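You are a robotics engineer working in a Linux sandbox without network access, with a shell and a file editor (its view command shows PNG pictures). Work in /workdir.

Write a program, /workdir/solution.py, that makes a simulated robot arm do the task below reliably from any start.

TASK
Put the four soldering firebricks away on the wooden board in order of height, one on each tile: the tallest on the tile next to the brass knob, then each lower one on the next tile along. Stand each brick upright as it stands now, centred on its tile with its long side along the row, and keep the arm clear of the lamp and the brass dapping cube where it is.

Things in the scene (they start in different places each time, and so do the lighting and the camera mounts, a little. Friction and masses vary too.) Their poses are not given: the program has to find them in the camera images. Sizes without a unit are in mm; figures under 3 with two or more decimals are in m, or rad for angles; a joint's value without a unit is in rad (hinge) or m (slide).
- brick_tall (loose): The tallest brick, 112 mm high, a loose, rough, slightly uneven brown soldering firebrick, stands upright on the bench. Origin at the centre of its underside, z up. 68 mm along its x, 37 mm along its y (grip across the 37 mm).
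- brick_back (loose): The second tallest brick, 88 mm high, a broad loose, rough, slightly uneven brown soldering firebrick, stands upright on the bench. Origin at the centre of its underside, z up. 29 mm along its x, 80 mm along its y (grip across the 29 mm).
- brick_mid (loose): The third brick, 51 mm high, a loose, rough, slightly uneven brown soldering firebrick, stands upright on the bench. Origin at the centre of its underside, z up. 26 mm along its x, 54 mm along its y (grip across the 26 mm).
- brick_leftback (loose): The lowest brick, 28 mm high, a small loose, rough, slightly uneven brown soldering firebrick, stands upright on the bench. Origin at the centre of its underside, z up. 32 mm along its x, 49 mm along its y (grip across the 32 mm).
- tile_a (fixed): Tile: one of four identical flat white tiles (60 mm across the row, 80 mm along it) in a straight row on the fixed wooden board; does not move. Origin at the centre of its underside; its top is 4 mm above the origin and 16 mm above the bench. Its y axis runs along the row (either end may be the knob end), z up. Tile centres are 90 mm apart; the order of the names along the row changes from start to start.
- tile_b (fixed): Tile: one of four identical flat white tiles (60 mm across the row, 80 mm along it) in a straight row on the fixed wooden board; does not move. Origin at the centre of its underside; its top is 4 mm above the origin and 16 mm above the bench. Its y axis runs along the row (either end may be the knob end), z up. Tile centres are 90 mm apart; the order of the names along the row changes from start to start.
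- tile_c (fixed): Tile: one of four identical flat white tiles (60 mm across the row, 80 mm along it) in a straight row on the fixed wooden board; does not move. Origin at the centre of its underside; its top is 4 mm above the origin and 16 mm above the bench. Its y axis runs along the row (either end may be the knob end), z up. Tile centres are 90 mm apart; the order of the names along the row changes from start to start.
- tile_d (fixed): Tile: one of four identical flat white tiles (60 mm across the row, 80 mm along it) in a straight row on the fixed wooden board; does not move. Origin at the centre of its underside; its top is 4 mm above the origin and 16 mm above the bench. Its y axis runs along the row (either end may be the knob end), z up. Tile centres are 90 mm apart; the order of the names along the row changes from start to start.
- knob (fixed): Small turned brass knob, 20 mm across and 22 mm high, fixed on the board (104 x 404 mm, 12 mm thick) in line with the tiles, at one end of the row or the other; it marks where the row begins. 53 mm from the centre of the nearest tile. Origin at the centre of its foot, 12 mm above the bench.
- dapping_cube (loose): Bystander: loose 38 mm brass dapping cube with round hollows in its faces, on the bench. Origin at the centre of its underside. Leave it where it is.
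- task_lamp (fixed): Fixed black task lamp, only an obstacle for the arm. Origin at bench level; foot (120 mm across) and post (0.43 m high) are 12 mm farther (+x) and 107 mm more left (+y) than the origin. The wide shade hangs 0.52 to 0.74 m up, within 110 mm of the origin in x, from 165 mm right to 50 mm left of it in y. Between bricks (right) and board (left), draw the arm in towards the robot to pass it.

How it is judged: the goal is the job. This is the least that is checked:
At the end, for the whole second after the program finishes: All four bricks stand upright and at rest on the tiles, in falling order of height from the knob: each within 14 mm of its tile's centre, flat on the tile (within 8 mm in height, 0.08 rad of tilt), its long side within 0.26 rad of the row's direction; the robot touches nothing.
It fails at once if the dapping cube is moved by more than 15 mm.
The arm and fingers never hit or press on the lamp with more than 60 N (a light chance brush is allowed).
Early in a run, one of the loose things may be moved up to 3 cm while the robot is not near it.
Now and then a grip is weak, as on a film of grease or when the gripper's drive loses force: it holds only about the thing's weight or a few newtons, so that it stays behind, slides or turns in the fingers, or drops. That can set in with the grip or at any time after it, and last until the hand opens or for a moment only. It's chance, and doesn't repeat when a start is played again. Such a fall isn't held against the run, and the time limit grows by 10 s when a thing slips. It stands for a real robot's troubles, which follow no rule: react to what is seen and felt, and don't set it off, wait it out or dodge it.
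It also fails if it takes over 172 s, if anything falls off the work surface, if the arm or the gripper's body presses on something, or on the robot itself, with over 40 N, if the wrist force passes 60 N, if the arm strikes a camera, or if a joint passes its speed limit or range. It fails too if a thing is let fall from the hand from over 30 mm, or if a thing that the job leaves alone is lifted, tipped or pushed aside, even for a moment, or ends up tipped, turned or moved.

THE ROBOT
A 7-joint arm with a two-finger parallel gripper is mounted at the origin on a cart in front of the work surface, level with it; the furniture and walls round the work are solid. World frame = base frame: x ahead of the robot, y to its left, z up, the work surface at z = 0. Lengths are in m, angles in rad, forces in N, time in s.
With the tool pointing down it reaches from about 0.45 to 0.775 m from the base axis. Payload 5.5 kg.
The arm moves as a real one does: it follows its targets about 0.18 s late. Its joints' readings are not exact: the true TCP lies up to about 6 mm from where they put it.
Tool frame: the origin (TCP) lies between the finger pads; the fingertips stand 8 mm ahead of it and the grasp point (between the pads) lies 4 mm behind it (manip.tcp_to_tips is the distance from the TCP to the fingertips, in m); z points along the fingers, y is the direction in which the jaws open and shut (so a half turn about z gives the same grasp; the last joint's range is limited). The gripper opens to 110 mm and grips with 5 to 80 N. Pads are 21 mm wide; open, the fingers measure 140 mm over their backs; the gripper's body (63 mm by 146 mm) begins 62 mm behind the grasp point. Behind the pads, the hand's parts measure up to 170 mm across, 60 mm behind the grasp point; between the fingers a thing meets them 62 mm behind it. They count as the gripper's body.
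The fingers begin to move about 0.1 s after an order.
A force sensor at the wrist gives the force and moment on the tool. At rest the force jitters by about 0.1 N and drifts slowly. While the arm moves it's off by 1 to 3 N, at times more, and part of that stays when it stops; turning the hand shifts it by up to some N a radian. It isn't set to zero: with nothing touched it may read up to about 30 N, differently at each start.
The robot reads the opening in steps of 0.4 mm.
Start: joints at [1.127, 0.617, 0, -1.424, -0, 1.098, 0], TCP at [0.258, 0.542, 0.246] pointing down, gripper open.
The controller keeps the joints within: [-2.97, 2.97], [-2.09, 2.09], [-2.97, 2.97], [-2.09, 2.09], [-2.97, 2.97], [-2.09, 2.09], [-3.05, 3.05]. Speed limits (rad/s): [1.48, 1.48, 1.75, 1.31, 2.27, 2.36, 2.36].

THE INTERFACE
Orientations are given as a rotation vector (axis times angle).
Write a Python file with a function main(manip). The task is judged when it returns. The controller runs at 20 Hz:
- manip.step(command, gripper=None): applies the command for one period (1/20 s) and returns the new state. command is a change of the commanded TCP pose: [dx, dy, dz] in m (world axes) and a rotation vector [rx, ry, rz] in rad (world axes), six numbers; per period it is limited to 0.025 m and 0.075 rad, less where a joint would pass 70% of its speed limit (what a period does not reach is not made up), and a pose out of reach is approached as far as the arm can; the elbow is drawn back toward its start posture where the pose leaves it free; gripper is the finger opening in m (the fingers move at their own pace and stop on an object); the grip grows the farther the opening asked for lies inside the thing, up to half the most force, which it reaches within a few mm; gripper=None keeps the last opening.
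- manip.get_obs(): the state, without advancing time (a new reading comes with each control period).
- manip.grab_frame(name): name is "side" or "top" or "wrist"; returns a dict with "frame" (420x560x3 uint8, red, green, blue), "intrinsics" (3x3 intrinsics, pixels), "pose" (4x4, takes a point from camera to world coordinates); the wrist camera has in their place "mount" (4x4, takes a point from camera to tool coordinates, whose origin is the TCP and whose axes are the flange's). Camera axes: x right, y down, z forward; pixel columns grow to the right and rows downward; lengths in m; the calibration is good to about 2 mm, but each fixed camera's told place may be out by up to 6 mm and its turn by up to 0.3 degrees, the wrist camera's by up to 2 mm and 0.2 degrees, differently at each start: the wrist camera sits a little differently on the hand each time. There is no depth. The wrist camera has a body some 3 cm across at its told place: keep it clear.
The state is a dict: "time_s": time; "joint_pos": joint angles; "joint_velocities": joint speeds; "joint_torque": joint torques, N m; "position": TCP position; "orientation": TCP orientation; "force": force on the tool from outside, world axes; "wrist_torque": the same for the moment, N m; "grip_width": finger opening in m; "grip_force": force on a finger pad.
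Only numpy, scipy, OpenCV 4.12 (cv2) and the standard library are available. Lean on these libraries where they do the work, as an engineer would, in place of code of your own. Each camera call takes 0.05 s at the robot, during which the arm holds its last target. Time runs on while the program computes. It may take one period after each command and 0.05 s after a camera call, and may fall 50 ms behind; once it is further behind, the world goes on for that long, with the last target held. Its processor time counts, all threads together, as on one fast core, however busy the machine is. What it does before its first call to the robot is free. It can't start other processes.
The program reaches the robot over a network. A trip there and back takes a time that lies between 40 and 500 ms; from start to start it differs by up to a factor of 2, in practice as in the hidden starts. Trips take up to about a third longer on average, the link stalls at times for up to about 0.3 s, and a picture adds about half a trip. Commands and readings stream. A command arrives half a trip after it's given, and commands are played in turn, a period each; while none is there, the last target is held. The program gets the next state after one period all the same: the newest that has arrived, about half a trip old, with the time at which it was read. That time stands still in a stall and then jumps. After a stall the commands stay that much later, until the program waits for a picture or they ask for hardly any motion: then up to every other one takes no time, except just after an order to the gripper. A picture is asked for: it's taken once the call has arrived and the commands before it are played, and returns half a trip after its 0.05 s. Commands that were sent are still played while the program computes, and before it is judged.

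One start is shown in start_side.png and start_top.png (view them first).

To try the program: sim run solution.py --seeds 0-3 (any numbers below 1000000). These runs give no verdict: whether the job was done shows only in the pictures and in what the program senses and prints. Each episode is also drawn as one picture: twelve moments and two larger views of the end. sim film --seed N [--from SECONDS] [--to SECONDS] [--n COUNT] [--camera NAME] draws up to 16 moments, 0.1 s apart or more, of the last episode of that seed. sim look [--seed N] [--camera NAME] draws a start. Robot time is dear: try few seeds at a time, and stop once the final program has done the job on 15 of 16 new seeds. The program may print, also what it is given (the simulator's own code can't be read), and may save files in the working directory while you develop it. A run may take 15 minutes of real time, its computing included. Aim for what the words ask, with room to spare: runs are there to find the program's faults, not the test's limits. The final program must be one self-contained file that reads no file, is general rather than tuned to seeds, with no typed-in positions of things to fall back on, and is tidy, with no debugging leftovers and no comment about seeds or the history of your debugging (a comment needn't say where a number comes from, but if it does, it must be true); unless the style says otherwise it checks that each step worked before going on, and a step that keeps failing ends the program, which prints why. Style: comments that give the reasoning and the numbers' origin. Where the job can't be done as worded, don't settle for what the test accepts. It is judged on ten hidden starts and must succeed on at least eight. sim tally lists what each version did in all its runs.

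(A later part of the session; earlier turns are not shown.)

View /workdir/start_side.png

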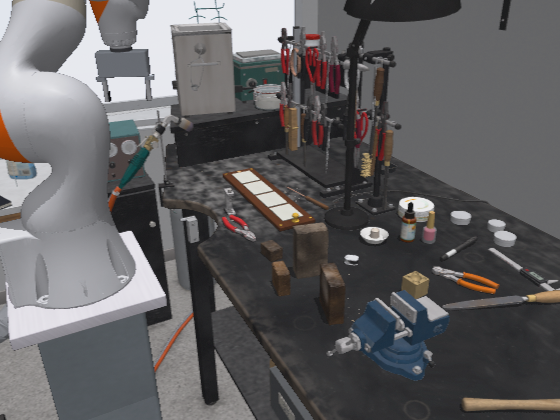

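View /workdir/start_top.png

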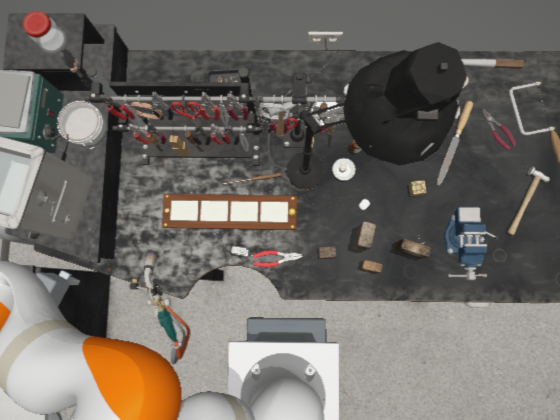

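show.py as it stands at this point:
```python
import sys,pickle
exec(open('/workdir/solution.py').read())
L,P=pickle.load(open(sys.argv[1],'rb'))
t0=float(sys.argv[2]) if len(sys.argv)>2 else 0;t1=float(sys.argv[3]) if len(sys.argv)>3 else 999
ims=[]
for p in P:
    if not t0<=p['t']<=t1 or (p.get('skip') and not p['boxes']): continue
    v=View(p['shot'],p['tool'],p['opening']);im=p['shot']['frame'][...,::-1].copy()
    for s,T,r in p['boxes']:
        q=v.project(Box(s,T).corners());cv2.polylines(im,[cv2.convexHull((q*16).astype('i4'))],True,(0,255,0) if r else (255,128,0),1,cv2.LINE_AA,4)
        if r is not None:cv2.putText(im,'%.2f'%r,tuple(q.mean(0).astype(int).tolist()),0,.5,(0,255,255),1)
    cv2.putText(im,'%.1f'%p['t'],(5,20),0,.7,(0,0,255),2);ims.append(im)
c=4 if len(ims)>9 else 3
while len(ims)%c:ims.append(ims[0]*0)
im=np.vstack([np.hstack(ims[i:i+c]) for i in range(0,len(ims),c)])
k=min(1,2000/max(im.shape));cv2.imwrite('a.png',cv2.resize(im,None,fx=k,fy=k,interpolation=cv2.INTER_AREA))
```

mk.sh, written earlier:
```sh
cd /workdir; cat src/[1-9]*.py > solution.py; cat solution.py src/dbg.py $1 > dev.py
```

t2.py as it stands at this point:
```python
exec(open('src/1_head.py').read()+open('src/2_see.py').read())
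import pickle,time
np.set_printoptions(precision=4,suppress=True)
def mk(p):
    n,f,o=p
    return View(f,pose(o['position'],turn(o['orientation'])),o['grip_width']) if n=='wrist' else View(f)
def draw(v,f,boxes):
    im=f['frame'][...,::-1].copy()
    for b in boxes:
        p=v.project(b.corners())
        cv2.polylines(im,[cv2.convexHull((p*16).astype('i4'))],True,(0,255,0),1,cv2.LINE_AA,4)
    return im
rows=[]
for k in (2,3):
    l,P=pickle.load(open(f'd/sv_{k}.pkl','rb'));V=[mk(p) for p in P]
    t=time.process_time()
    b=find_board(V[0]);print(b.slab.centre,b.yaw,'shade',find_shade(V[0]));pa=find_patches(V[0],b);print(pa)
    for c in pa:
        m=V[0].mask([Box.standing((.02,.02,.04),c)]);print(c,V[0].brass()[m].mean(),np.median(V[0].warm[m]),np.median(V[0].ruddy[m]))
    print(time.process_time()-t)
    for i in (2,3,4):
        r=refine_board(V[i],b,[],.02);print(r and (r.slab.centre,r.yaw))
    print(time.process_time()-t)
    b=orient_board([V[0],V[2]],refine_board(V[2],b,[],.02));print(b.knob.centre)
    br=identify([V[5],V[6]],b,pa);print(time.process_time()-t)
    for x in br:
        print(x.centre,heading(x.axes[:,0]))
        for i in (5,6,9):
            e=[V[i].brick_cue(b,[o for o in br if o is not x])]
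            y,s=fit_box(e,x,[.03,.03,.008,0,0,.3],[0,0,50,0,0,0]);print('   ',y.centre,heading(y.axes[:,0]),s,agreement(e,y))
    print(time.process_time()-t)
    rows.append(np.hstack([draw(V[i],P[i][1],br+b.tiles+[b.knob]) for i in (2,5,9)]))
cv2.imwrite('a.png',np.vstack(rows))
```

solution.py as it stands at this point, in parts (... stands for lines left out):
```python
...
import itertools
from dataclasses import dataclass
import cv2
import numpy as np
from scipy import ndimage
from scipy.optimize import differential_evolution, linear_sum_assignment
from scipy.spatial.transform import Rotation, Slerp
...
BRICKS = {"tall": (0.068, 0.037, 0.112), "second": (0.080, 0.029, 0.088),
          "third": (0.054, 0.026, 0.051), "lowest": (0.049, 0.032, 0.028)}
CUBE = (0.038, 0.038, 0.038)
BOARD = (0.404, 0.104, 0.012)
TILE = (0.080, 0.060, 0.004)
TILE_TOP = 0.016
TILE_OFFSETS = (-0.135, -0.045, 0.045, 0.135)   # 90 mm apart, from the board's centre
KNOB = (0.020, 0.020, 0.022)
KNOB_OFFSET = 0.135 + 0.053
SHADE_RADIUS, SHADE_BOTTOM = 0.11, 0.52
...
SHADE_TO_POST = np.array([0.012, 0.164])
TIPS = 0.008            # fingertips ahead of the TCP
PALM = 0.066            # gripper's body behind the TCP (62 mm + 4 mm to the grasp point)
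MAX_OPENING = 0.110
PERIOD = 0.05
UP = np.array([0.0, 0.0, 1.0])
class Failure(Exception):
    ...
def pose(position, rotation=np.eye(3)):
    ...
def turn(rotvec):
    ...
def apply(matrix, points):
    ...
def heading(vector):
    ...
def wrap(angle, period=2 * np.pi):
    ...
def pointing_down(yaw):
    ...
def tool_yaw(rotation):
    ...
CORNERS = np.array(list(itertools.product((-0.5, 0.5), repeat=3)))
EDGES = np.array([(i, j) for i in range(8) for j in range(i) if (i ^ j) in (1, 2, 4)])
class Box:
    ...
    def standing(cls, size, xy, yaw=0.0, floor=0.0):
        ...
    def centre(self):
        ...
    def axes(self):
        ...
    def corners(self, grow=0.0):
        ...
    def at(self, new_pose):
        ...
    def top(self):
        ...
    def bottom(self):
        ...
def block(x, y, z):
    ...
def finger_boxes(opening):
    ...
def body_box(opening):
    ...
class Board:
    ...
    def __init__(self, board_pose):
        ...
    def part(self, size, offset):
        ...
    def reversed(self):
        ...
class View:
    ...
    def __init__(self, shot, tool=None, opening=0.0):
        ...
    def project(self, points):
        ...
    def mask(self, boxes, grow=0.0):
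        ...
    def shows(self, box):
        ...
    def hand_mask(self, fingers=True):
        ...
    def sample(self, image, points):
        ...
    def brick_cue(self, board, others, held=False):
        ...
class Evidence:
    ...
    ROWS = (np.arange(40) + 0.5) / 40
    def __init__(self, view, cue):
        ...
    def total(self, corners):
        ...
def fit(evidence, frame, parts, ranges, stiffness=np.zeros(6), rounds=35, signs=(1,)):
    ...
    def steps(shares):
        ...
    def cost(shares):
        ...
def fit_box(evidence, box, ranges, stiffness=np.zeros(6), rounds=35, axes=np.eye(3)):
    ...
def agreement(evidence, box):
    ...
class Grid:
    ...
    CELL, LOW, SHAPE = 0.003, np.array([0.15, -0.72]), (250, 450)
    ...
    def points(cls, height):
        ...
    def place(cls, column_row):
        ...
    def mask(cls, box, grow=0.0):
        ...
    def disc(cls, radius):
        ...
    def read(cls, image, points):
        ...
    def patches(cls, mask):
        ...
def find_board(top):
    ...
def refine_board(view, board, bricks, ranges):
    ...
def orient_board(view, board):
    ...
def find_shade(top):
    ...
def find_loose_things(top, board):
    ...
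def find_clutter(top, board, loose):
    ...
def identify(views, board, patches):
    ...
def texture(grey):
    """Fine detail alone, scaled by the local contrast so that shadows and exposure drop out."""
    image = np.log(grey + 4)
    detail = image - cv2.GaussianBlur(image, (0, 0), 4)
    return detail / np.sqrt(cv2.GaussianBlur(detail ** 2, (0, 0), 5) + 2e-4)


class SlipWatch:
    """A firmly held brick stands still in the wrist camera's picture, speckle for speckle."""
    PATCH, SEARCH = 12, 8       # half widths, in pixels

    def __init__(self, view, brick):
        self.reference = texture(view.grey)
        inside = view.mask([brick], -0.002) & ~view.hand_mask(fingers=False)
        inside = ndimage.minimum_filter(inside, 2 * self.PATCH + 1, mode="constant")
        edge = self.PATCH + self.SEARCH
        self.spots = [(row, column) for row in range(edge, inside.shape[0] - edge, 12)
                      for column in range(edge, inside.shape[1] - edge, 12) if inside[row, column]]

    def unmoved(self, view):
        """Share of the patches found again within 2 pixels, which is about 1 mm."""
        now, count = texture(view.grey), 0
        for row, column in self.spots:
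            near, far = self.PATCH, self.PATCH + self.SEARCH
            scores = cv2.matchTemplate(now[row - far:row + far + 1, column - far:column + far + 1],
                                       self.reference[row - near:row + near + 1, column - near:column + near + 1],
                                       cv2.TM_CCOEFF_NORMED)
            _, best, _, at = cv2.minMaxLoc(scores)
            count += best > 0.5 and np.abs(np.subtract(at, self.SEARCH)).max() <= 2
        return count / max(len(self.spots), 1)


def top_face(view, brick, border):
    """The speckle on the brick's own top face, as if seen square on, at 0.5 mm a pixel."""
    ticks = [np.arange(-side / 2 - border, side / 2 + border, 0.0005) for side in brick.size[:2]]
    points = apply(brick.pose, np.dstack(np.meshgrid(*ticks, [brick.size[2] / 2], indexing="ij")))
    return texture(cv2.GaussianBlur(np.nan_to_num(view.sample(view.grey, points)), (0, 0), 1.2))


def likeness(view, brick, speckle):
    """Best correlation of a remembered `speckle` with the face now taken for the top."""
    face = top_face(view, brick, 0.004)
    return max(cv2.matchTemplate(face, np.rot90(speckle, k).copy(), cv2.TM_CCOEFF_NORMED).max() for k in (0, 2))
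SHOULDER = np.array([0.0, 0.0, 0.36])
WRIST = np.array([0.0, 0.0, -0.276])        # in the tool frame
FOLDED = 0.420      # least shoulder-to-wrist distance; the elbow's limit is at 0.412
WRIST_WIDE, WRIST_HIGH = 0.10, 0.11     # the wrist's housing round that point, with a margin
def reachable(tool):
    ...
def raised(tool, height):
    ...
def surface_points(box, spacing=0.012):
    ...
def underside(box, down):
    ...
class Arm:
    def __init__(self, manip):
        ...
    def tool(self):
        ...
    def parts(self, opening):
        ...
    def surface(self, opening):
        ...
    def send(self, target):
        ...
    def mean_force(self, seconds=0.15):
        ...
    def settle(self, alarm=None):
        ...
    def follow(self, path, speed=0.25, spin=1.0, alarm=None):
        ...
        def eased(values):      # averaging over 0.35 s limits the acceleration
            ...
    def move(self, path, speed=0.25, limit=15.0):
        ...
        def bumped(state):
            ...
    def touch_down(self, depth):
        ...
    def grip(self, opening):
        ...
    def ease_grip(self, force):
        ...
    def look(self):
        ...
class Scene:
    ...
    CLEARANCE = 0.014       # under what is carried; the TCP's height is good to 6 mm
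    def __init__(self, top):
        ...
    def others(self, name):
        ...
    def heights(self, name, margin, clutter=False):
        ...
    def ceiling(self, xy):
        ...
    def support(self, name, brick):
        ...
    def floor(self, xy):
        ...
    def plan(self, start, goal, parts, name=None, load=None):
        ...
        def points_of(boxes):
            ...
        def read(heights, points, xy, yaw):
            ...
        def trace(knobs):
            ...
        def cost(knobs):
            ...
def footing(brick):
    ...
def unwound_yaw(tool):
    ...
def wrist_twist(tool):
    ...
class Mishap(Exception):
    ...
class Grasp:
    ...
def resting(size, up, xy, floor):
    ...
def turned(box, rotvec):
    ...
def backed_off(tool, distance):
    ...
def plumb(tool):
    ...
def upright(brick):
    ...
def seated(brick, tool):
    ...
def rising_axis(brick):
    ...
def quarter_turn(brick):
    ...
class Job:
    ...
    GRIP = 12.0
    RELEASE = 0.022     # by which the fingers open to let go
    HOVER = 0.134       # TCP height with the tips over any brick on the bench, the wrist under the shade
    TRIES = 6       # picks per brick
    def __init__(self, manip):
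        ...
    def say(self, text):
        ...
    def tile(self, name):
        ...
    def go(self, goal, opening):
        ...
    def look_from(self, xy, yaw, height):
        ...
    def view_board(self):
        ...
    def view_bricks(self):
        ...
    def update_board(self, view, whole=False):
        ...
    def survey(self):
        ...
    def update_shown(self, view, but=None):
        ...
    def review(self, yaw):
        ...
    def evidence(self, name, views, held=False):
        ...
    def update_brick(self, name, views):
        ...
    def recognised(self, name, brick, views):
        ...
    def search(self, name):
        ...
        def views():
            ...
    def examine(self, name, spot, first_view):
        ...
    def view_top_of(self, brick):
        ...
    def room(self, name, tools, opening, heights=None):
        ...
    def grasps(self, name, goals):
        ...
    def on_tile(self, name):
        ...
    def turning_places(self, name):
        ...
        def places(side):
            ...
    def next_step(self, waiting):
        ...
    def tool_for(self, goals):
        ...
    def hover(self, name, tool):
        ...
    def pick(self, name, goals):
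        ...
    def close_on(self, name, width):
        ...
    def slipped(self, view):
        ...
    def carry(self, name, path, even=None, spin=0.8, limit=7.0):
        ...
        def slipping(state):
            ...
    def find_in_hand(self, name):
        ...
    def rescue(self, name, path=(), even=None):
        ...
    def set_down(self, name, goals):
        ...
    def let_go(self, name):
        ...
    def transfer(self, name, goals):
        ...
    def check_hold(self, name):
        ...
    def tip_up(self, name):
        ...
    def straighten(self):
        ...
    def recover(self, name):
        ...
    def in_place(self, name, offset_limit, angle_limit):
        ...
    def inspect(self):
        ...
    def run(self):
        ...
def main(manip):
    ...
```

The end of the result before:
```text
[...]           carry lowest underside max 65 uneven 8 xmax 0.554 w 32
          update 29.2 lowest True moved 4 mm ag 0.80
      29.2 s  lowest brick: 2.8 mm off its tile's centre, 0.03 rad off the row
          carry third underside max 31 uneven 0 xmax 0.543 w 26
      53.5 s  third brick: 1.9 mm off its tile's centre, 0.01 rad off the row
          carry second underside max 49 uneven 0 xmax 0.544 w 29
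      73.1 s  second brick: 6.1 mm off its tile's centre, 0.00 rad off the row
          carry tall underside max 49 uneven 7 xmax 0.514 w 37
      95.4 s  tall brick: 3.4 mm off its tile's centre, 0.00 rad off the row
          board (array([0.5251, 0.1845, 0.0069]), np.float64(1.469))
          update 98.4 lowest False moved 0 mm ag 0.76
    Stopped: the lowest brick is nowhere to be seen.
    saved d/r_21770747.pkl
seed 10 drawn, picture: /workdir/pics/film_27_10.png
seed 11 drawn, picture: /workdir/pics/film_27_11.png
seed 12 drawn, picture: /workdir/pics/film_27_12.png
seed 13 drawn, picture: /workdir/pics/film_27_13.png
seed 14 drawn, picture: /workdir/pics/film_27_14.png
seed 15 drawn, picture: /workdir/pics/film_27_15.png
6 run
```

```bash
cd /workdir; python3 show.py d/r_21757293.pkl 36 77; cp a.png b.png; python3 show.py d/r_21753424.pkl 57 95; cp a.png c.png;  python3 show.py d/r_21770747.pkl 94 120
```

View /workdir/b.png

View /workdir/c.png

View /workdir/a.png

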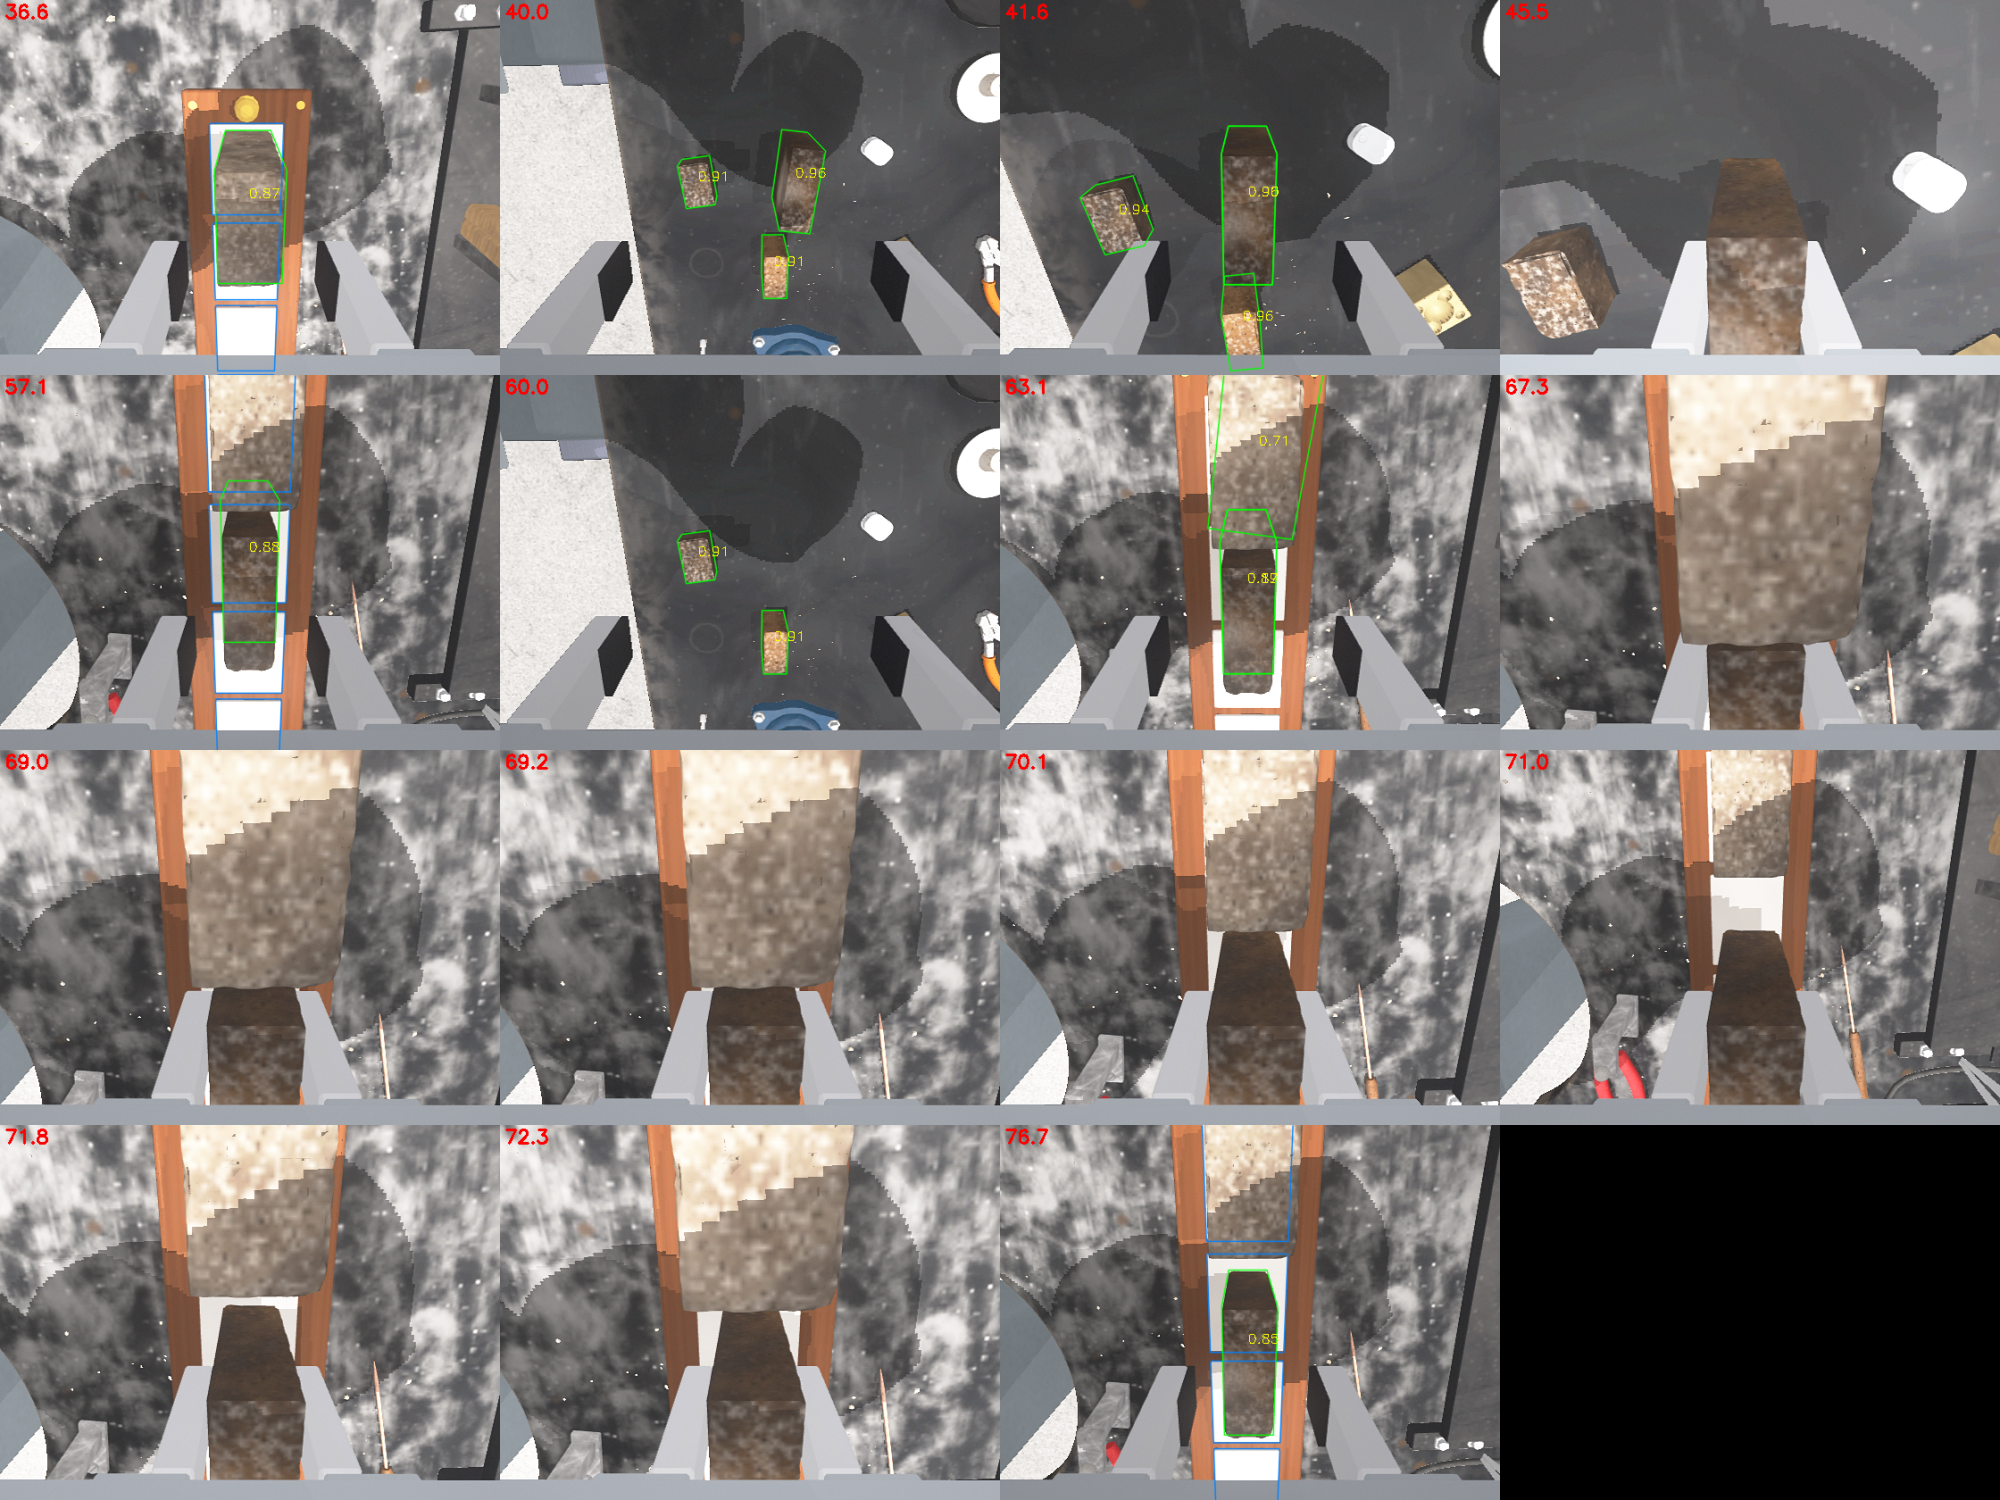

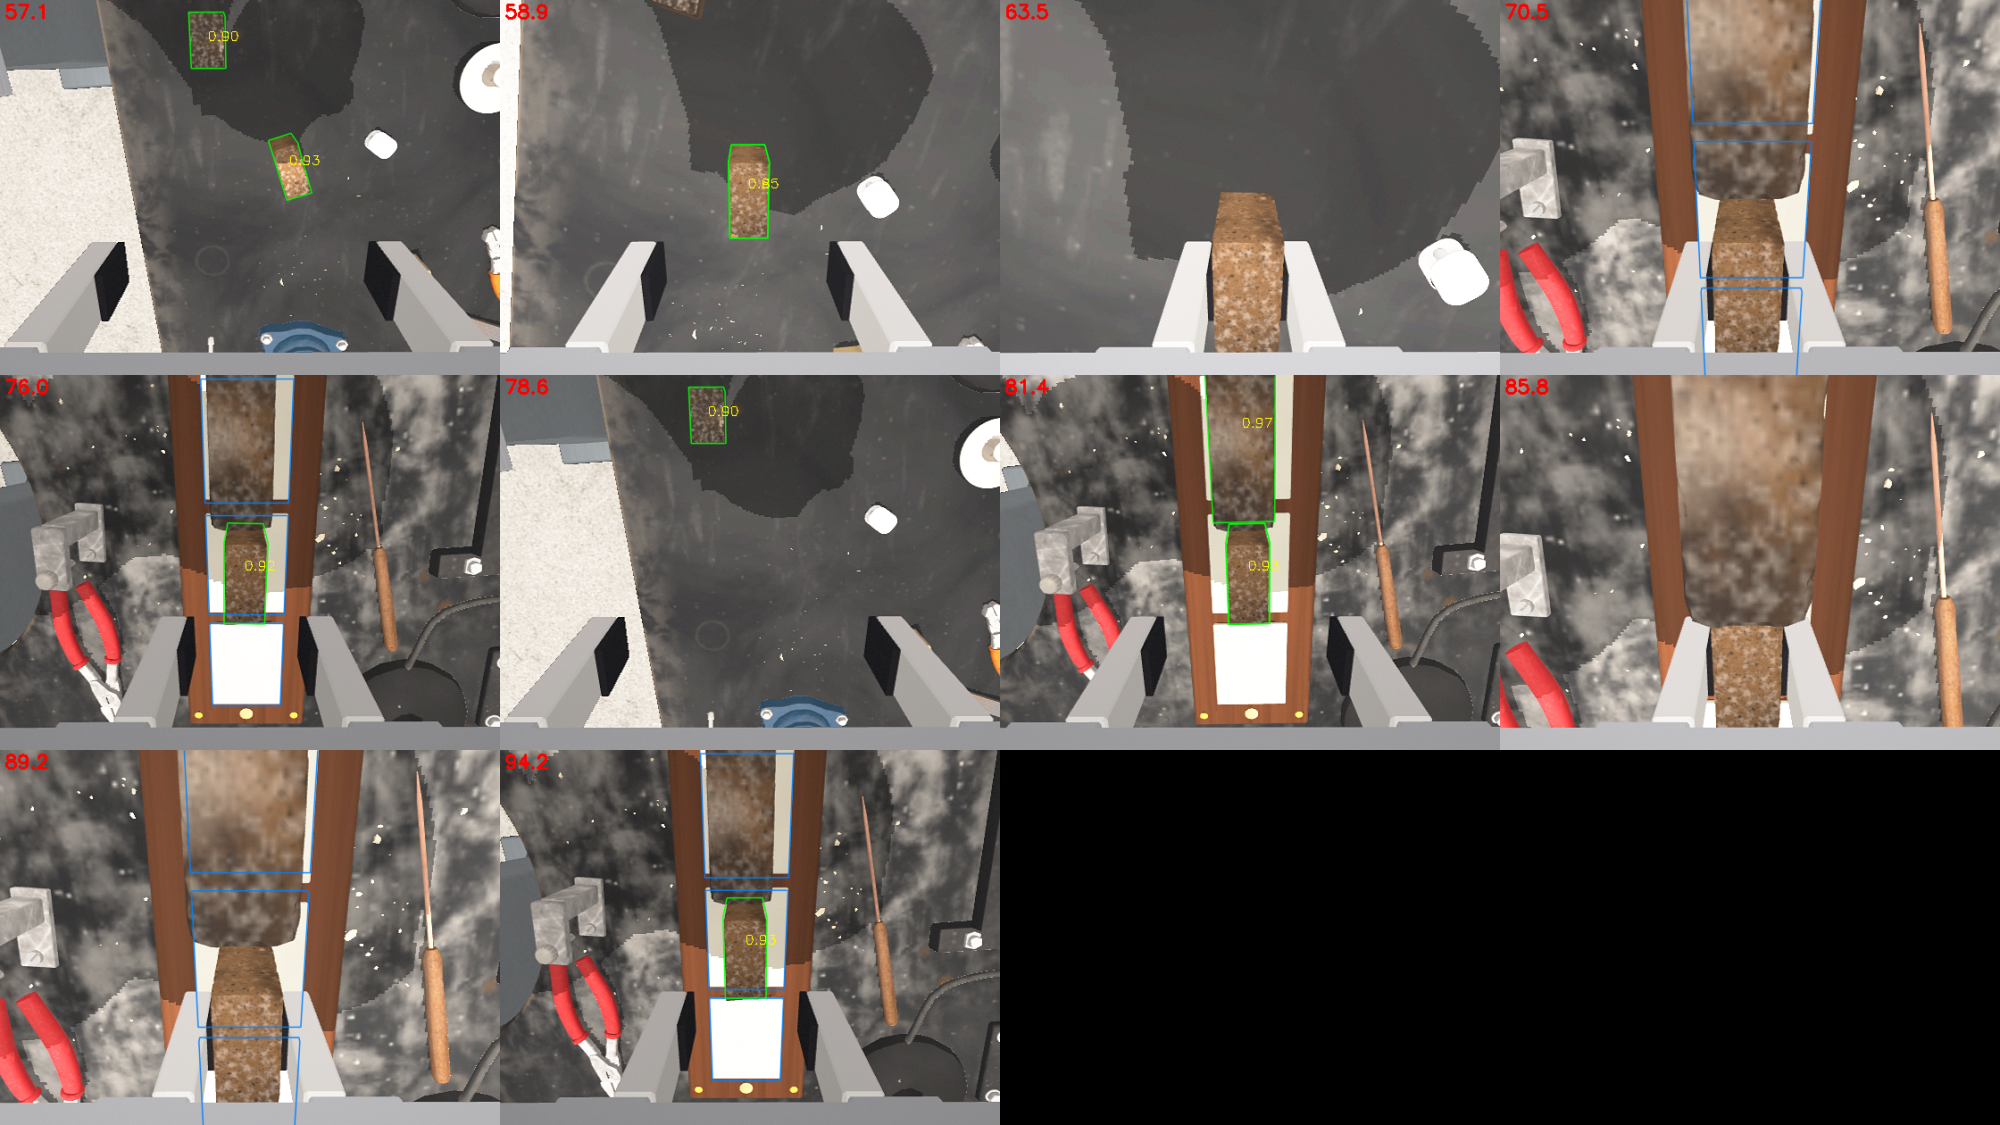

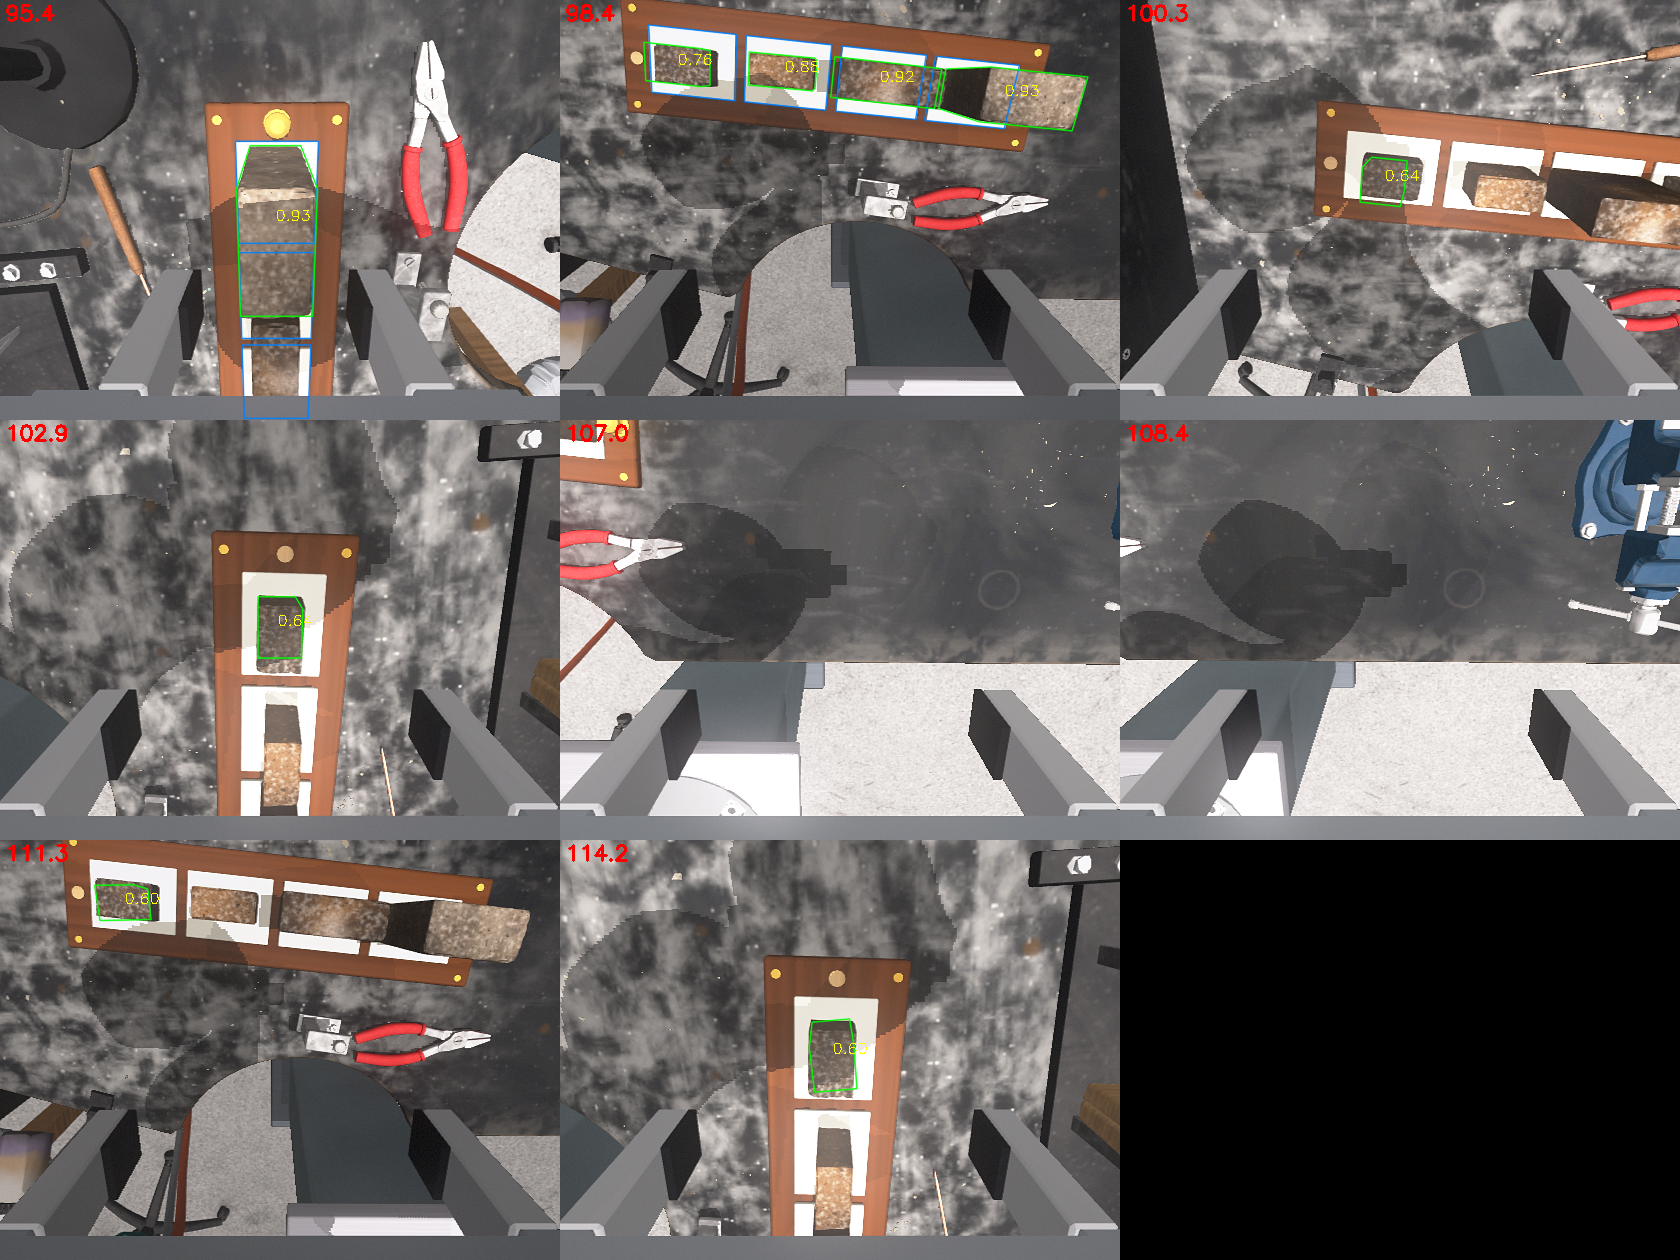

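```bash
cd /workdir; python3 - <<'E'
def sub(s,a,b,n=1):
    assert s.count(a)>=1,a
    return s.replace(a,b)
s=open('src/2_see.py').read()
a=s.index('def top_face')
s=s[:a]+'''SPECKLE_PIXEL = 0.0005


def top_face(view, brick, border=-0.003):
    """The speckle on the brick's own top face, as if seen square on."""
    ticks = [np.arange(-half, half + 1) * SPECKLE_PIXEL
             for half in np.round((brick.size[:2] / 2 + border) / SPECKLE_PIXEL)]
    points = apply(brick.pose, np.dstack(np.meshgrid(*ticks, [brick.size[2] / 2], indexing="ij")))
    return texture(cv2.GaussianBlur(np.nan_to_num(view.sample(view.grey, points)), (0, 0), 1.2))


def match_speckle(view, brick, speckle, reach, twists=(0.0,)):
    """Best correlation of a remembered top face with the one seen, and the pose that gives it.

    The brick may be `reach` from where it is taken to be, and turned by any of `twists`.
    In trials the right face gave 0.6 or more and wrong ones 0.3 or less.
    """
    results = []
    for twist in twists:
        guess = brick.pose @ pose([0, 0, 0], turn(twist * UP))
        face = top_face(view, brick.at(guess), reach)
        for template in (speckle, speckle[::-1, ::-1].copy()):
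            scores = cv2.matchTemplate(face, template, cv2.TM_CCOEFF_NORMED)
            _, best, _, cell = cv2.minMaxLoc(scores)
            shift = (np.array(cell[::-1]) - (np.array(scores.shape) - 1) / 2) * SPECKLE_PIXEL
            results.append((best, brick.at(guess @ pose([*shift, 0]))))
    return max(results, key=lambda result: result[0])


'''
a=s.index('class SlipWatch');b=s.index('SPECKLE_PIXEL =')
s=s[:a]+'''class SlipWatch:
    """A firmly held brick stands still in the wrist camera's picture, speckle for speckle."""
    PATCH, SEARCH = 12, 8       # half widths, in pixels

    def __init__(self, view, brick, taller):
        """`taller` are the things that may come between the camera and the brick."""
        self.reference, self.taller = texture(view.grey), taller
        inside = view.mask([brick], -0.002) & ~view.hand_mask(fingers=False) & ~view.mask(taller, 0.004)
        inside = ndimage.minimum_filter(inside, 2 * self.PATCH + 1, mode="constant")
        edge = self.PATCH + self.SEARCH
        self.spots = [(row, column) for row in range(edge, inside.shape[0] - edge, 12)
                      for column in range(edge, inside.shape[1] - edge, 12) if inside[row, column]]

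    def unmoved(self, view):
        """Share of the patches found again within 2 pixels, which is about 1 mm."""
        now, hidden = texture(view.grey), view.mask(self.taller, 0.006)
        near, far = self.PATCH, self.PATCH + self.SEARCH
        found = []
        for row, column in self.spots:
            scores = cv2.matchTemplate(now[row - far:row + far + 1, column - far:column + far + 1],
                                       self.reference[row - near:row + near + 1, column - near:column + near + 1],
                                       cv2.TM_CCOEFF_NORMED)
            _, best, _, at = cv2.minMaxLoc(scores)
            still = best > 0.5 and np.abs(np.subtract(at, self.SEARCH)).max() <= 2
            if still or not hidden[row, column]:
                found.append(still)
        return np.mean(found) if len(found) > 3 else 1.0


'''+s[b:]
open('src/2_see.py','w').write(s)
E
sh mk.sh; cat > t5.py <<'E'
exec(open('solution.py').read())
import pickle,time,sys
np.set_printoptions(precision=1,suppress=True)
ims=[]
for f in ('21757293','21753424','21770747','21762147','21750508','21599530'):
    L,P=pickle.load(open(f'd/r_{f}.pkl','rb'));sp={};print(f)
    for p in P:
        bs={}
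        for s,T,r in p['boxes']:
            if r is not None: bs.setdefault(tuple(s),Box(s,T))
        if not bs:continue
        v=View(p['shot'],p['tool'],p['opening'])
        for k,b in bs.items():
            if b.bottom()<.008:
                if np.linalg.norm(p['tool'][:2,3]-b.centre[:2])<.01 and p['tool'][2,3]<.2: sp[k]=top_face(v,b)
            elif k in sp and p['t']<136:
                t=time.process_time();r,c=match_speckle(v,b,sp[k],.02,np.linspace(-.15,.15,7));t=time.process_time()-t
                w=match_speckle(v,b,sp[k][::-1].copy(),.02,np.linspace(-.15,.15,7))[0]
                m=v.mask([c],-.003);tl=[Box(s,T) for s,T,r_ in p['boxes'] if r_ is None];tm=v.mask(tl,-.0015)&~v.mask(bs.values(),.005)&~v.hand_mask()&(v.warm<.12)
                print(' %.1f'%p['t'],k[2],'%.2f wrong %.2f'%(r,w),(c.centre-b.centre)[:2]*1e3,'%.2f'%wrap(heading(c.axes[:,0])-heading(b.axes[:,0])),'%.2fs'%t,'| brick warm',100*np.percentile(v.warm[m],[5,25,50]),'grey',np.percentile(v.grey[m],[25,75]),'tile',(100*np.percentile(v.warm[tm],[5,50,95]),np.percentile(v.grey[tm],[15,90])) if tm.any() else '')
E
python3 t5.py
```

```text
21757293
 36.6 0.112 0.88 wrong 0.23 [-0.5  0. ] 0.00 0.04s | brick warm [15.2 18.3 20.6] grey [110.5 131.6] tile (array([-2. , -2. , -0.9]), array([255., 255.]))
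 57.1 0.088 0.87 wrong 0.26 [ -1.  -17.5] 0.00 0.04s | brick warm [13.3 19.2 24.8] grey [ 78.4 102.8] tile (array([-2.1, -2.1, 11.4]), array([230.9, 255. ]))
 63.1 0.088 0.86 wrong 0.25 [ -0.7 -13. ] 0.00 0.04s | brick warm [14.8 18.4 22.9] grey [ 78.5 113.9] tile 
 63.1 0.112 0.73 wrong 0.18 [-3.2 -3.9] 0.15 0.03s | brick warm [ 9.  17.2 20.1] grey [121.8 213.9] tile 
 76.7 0.088 0.88 wrong 0.24 [-0.  -0.5] 0.00 0.05s | brick warm [14.7 18.9 23.8] grey [ 69.1 103.9] tile (array([-2.1, -1.4, 11.3]), array([229.8, 255. ]))
 82.7 0.088 0.87 wrong 0.25 [0.  0.5] 0.00 0.04s | brick warm [13.8 19.3 24.3] grey [ 77.4 101.7] tile 
 94.3 0.088 0.86 wrong 0.25 [ -0.9 -15. ] 0.00 0.04s | brick warm [13.1 19.2 25.1] grey [ 78.3 104.3] tile (array([-2. , -2. , 11.3]), array([231.5, 255. ]))
 100.5 0.088 0.87 wrong 0.23 [ -0.9 -15. ] 0.00 0.04s | brick warm [14.6 18.5 23.3] grey [ 78.3 111.7] tile 
 100.5 0.112 0.68 wrong 0.21 [-0.2 -5. ] 0.05 0.04s | brick warm [ 9.2 17.  19.9] grey [121.2 216.8] tile 
 113.6 0.088 0.88 wrong 0.24 [0.  0.5] 0.00 0.04s | brick warm [15.2 19.2 23.9] grey [ 67.7 103.3] tile (array([-2.1,  1.1, 11.2]), array([231.2, 255. ]))
 119.9 0.088 0.86 wrong 0.25 [0. 0.] 0.00 0.04s | brick warm [13.2 19.  23.9] grey [ 77.2 103. ] tile 
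 131.0 0.088 0.88 wrong 0.24 [ -0.7 -14.5] 0.00 0.05s | brick warm [13.  19.2 24.9] grey [ 77.6 104.2] tile (array([-2. , -2. , 11.4]), array([232.3, 255. ]))
21753424
 30.2 0.112 0.88 wrong 0.17 [-0.6 -0.4] -0.05 0.04s | brick warm [17.9 20.4 22.3] grey [107.3 132.7] tile (array([-7.2, -7.2, -3.7]), array([255., 255.]))
 54.2 0.088 0.92 wrong 0.27 [0.  0.5] 0.00 0.04s | brick warm [17.7 23.9 29.6] grey [ 72.5 111. ] tile (array([-6.6, -6.6,  3.4]), array([254.9, 255. ]))
 76.0 0.051 0.91 wrong 0.30 [-0.  -0.5] 0.00 0.03s | brick warm [31.1 41.8 51.8] grey [79.1 98.5] tile (array([-5.3, -4.9,  9.1]), array([194.6, 254.1]))
 81.4 0.051 0.92 wrong 0.29 [-0.  -0.5] 0.00 0.04s | brick warm [31.2 41.4 51.3] grey [ 88.8 110.3] tile 
 81.4 0.088 0.76 wrong 0.25 [-0.2 -3. ] 0.00 0.04s | brick warm [18.6 24.8 30.2] grey [ 81.8 111.8] tile 
 94.2 0.051 0.91 wrong 0.30 [-0.1 -1.5] 0.00 0.04s | brick warm [32.2 42.7 52.8] grey [ 80.7 100.1] tile (array([-5.3, -5.1,  9.1]), array([198.2, 254.3]))
 99.8 0.051 0.90 wrong 0.29 [-0.1 -1.5] 0.00 0.04s | brick warm [32.4 42.3 52.1] grey [ 88.9 110.2] tile 
 112.8 0.051 0.92 wrong 0.30 [-0.  -0.5] 0.00 0.03s | brick warm [32.2 42.5 52.7] grey [80.2 99.5] tile (array([-5.3, -4.9,  9.1]), array([197.1, 254.3]))
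 130.2 0.028 0.92 wrong 0.26 [0. 0.] 0.00 0.04s | brick warm [16.7 20.9 25.4] grey [ 80.7 105.5] tile (array([2.3, 2.9, 3.5]), array([231.5, 234.1]))
 133.6 0.112 0.82 wrong 0.18 [0.1 1.5] 0.00 0.04s | brick warm [18.9 21.9 23.9] grey [ 70.6 163.6] tile (array([-5.2, -4.5,  9.4]), array([194.4, 254.3]))
 133.6 0.088 0.92 wrong 0.27 [0.1 1. ] 0.00 0.04s | brick warm [18.7 24.5 30.2] grey [66.6 94. ] tile (array([-5.2, -4.5,  9.4]), array([194.4, 254.3]))
 133.6 0.051 0.91 wrong 0.29 [0. 0.] 0.00 0.03s | brick warm [32.8 44.1 52.7] grey [140.1 165.1] tile (array([-5.2, -4.5,  9.4]), array([194.4, 254.3]))
 133.6 0.028 0.92 wrong 0.29 [0.  0.5] 0.00 0.03s | brick warm [19.3 24.4 28.7] grey [103.  133.3] tile (array([-5.2, -4.5,  9.4]), array([194.4, 254.3]))
21770747
 29.2 0.028 0.82 wrong 0.33 [0.6 1.5] 0.05 0.03s | brick warm [14.  17.4 20.5] grey [54.3 67. ] tile (array([-4.3, -2.5,  7.8]), array([158.7, 239.3]))
 53.5 0.051 0.86 wrong 0.23 [-0.  -0.5] 0.00 0.04s | brick warm [17.1 26.6 36.5] grey [62.9 74.3] tile (array([-4.3, -2.9,  7.9]), array([175.4, 238.4]))
 73.1 0.088 0.90 wrong 0.28 [-0.4 -3.5] 0.00 0.04s | brick warm [16.  20.9 26.9] grey [51.9 71.9] tile (array([-4.5, -3. ,  7.4]), array([236.7, 238.5]))
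 95.4 0.112 0.86 wrong 0.22 [0. 0.] 0.00 0.04s | brick warm [18.8 21.  22.6] grey [107.  131.4] tile (array([-2.6,  1.2,  8.6]), array([235.3, 255. ]))
 98.4 0.112 0.80 wrong 0.20 [-0.1 -1. ] 0.00 0.04s | brick warm [16.9 20.2 22.9] grey [ 44.7 155.6] tile (array([-3.7, -3. ,  8.1]), array([197.6, 249. ]))
 98.4 0.088 0.91 wrong 0.30 [-0.5 -4.5] 0.00 0.04s | brick warm [18.4 23.9 29.2] grey [ 95.  132.7] tile (array([-3.7, -3. ,  8.1]), array([197.6, 249. ]))
 98.4 0.051 0.74 wrong 0.26 [0. 0.] 0.00 0.04s | brick warm [28.  36.4 42.9] grey [111.3 140. ] tile (array([-3.7, -3. ,  8.1]), array([197.6, 249. ]))
 98.4 0.028 0.85 wrong 0.36 [-0.8 -7.5] 0.00 0.03s | brick warm [11.9 18.6 21.9] grey [ 98.1 121.7] tile (array([-3.7, -3. ,  8.1]), array([197.6, 249. ]))
 100.3 0.028 0.30 wrong 0.30 [ 0.7 16.1] -2.21 0.03s | brick warm [ 1.   3.2 16.4] grey [ 91.3 230.2] tile 
 102.9 0.028 0.31 wrong 0.28 [1.  4.5] 0.21 0.02s | brick warm [12.9 15.  17. ] grey [ 93.  109.5] tile 
 111.3 0.028 0.23 wrong 0.29 [  0.2 -13. ] -0.09 0.04s | brick warm [10.6 17.3 21.1] grey [ 93.9 117. ] tile 
 114.2 0.028 0.21 wrong 0.20 [-0.4 17.7] -0.09 0.03s | brick warm [ 2.7  3.1 14. ] grey [ 88.7 227.4] tile 
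21762147
 27.0 0.112 0.81 wrong 0.19 [ 0.  -0.5] 0.00 0.04s | brick warm [16.1 18.9 21.2] grey [102.2 121.4] tile (array([-5.2, -5.2,  5.6]), array([255., 255.]))
 50.1 0.088 0.87 wrong 0.25 [-0.1  2. ] 0.00 0.04s | brick warm [16.7 22.  26.2] grey [46.  61.1] tile (array([0.7, 1.2, 6.2]), array([233.4, 236.3]))
 69.1 0.051 0.76 wrong 0.26 [0. 0.] 0.00 0.03s | brick warm [23.9 29.7 37.8] grey [60.2 75.5] tile (array([0.5, 1.1, 6.8]), array([128.6, 236.3]))
 88.1 0.028 0.87 wrong 0.28 [ 0.  -0.5] 0.00 0.03s | brick warm [14.7 17.6 19.9] grey [103.8 163.7] tile (array([-4.5,  7.8,  8.5]), array([201.7, 255. ]))
 91.0 0.112 0.76 wrong 0.19 [-0.1  1. ] 0.00 0.05s | brick warm [16.7 19.4 21. ] grey [ 69.9 169.7] tile (array([-5.3, -4.8,  8.1]), array([177.4, 254.5]))
 91.0 0.088 0.89 wrong 0.27 [-0.3  5.5] 0.00 0.04s | brick warm [16.3 20.3 24.8] grey [70.  89.5] tile (array([-5.3, -4.8,  8.1]), array([177.4, 254.5]))
 91.0 0.051 0.72 wrong 0.28 [-0.   0.5] 0.00 0.03s | brick warm [27.9 34.2 38.3] grey [123.3 165.6] tile (array([-5.3, -4.8,  8.1]), array([177.4, 254.5]))
 91.0 0.028 0.84 wrong 0.30 [ 0.1 -1. ] 0.00 0.03s | brick warm [17.2 19.8 22.3] grey [125.3 148.9] tile (array([-5.3, -4.8,  8.1]), array([177.4, 254.5]))
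21750508
 27.4 0.028 0.93 wrong 0.30 [0. 0.] 0.00 0.03s | brick warm [15.6 21.  26.6] grey [40.1 55.6] tile (array([0.7, 1.5, 7. ]), array([151.1, 238.8]))
 51.0 0.051 0.91 wrong 0.25 [0. 0.] 0.00 0.03s | brick warm [29.9 41.7 51. ] grey [47.6 64.8] tile (array([0.8, 1.6, 7. ]), array([150.5, 238.8]))
 71.5 0.088 0.96 wrong 0.28 [0. 0.] 0.00 0.04s | brick warm [18.2 25.4 32.4] grey [37.6 61.8] tile (array([0.8, 1.6, 6.6]), array([237., 239.]))
 95.7 0.112 0.91 wrong 0.20 [0.5 0.5] 0.00 0.04s | brick warm [18.8 21.4 23.2] grey [ 94.9 130.8] tile (array([0.4, 0.4, 6.5]), array([239.8, 255. ]))
 98.9 0.112 0.84 wrong 0.18 [-0.1 -1. ] 0.00 0.04s | brick warm [18.6 21.5 23.7] grey [ 79.  149.4] tile (array([0.2, 0.5, 7.5]), array([184.2, 253.7]))
 98.9 0.088 0.93 wrong 0.28 [0. 0.] 0.00 0.04s | brick warm [19.5 26.2 32.6] grey [ 90.5 134.8] tile (array([0.2, 0.5, 7.5]), array([184.2, 253.7]))
 98.9 0.051 0.73 wrong 0.27 [0.5 0.5] 0.00 0.03s | brick warm [32.  42.6 51.3] grey [100.6 135.9] tile (array([0.2, 0.5, 7.5]), array([184.2, 253.7]))
 98.9 0.028 0.92 wrong 0.30 [0. 0.] 0.05 0.03s | brick warm [17.7 22.9 27.6] grey [ 84.8 112.5] tile (array([0.2, 0.5, 7.5]), array([184.2, 253.7]))
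21599530
 32.1 0.028 0.78 wrong 0.36 [0. 0.] 0.00 0.03s | brick warm [13.7 18.5 23.2] grey [ 57.2 102.2] tile (array([6.1, 7.5, 8. ]), array([175.2, 180. ]))
 51.1 0.051 0.71 wrong 0.26 [0. 0.] 0.00 0.04s | brick warm [26.3 37.4 44.5] grey [60.7 94.6] tile (array([-0.5,  7.7,  8.3]), array([173.9, 254.7]))
 69.7 0.088 0.83 wrong 0.25 [0. 0.] 0.00 0.05s | brick warm [16.  22.5 28.9] grey [ 56.  105.7] tile (array([-0.4,  8.3,  8.8]), array([182., 188.]))
 92.0 0.112 0.73 wrong 0.18 [0.1 0.5] 0.00 0.03s | brick warm [17.  20.6 23.4] grey [ 93.5 190.5] tile (array([1. , 1. , 3.9]), array([254.8, 255. ]))
 95.2 0.112 0.68 wrong 0.18 [-0.5 -0.4] 0.00 0.03s | brick warm [18.3 21.3 23.4] grey [ 58.8 101.6] tile (array([3.8, 4.4, 8. ]), array([238.4, 243.3]))
 95.2 0.088 0.84 wrong 0.26 [0. 0.] 0.00 0.03s | brick warm [19.3 25.5 32. ] grey [ 75.  110.8] tile (array([3.8, 4.4, 8. ]), array([238.4, 243.3]))
 95.2 0.051 0.77 wrong 0.31 [-0.1 -0.5] 0.00 0.03s | brick warm [32.3 42.6 50.9] grey [ 96.3 115.8] tile (array([3.8, 4.4, 8. ]), array([238.4, 243.3]))
 95.2 0.028 0.80 wrong 0.26 [0. 0.] 0.00 0.02s | brick warm [17.8 22.7 27.2] grey [72.2 94.9] tile (array([3.8, 4.4, 8. ]), array([238.4, 243.3]))
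```

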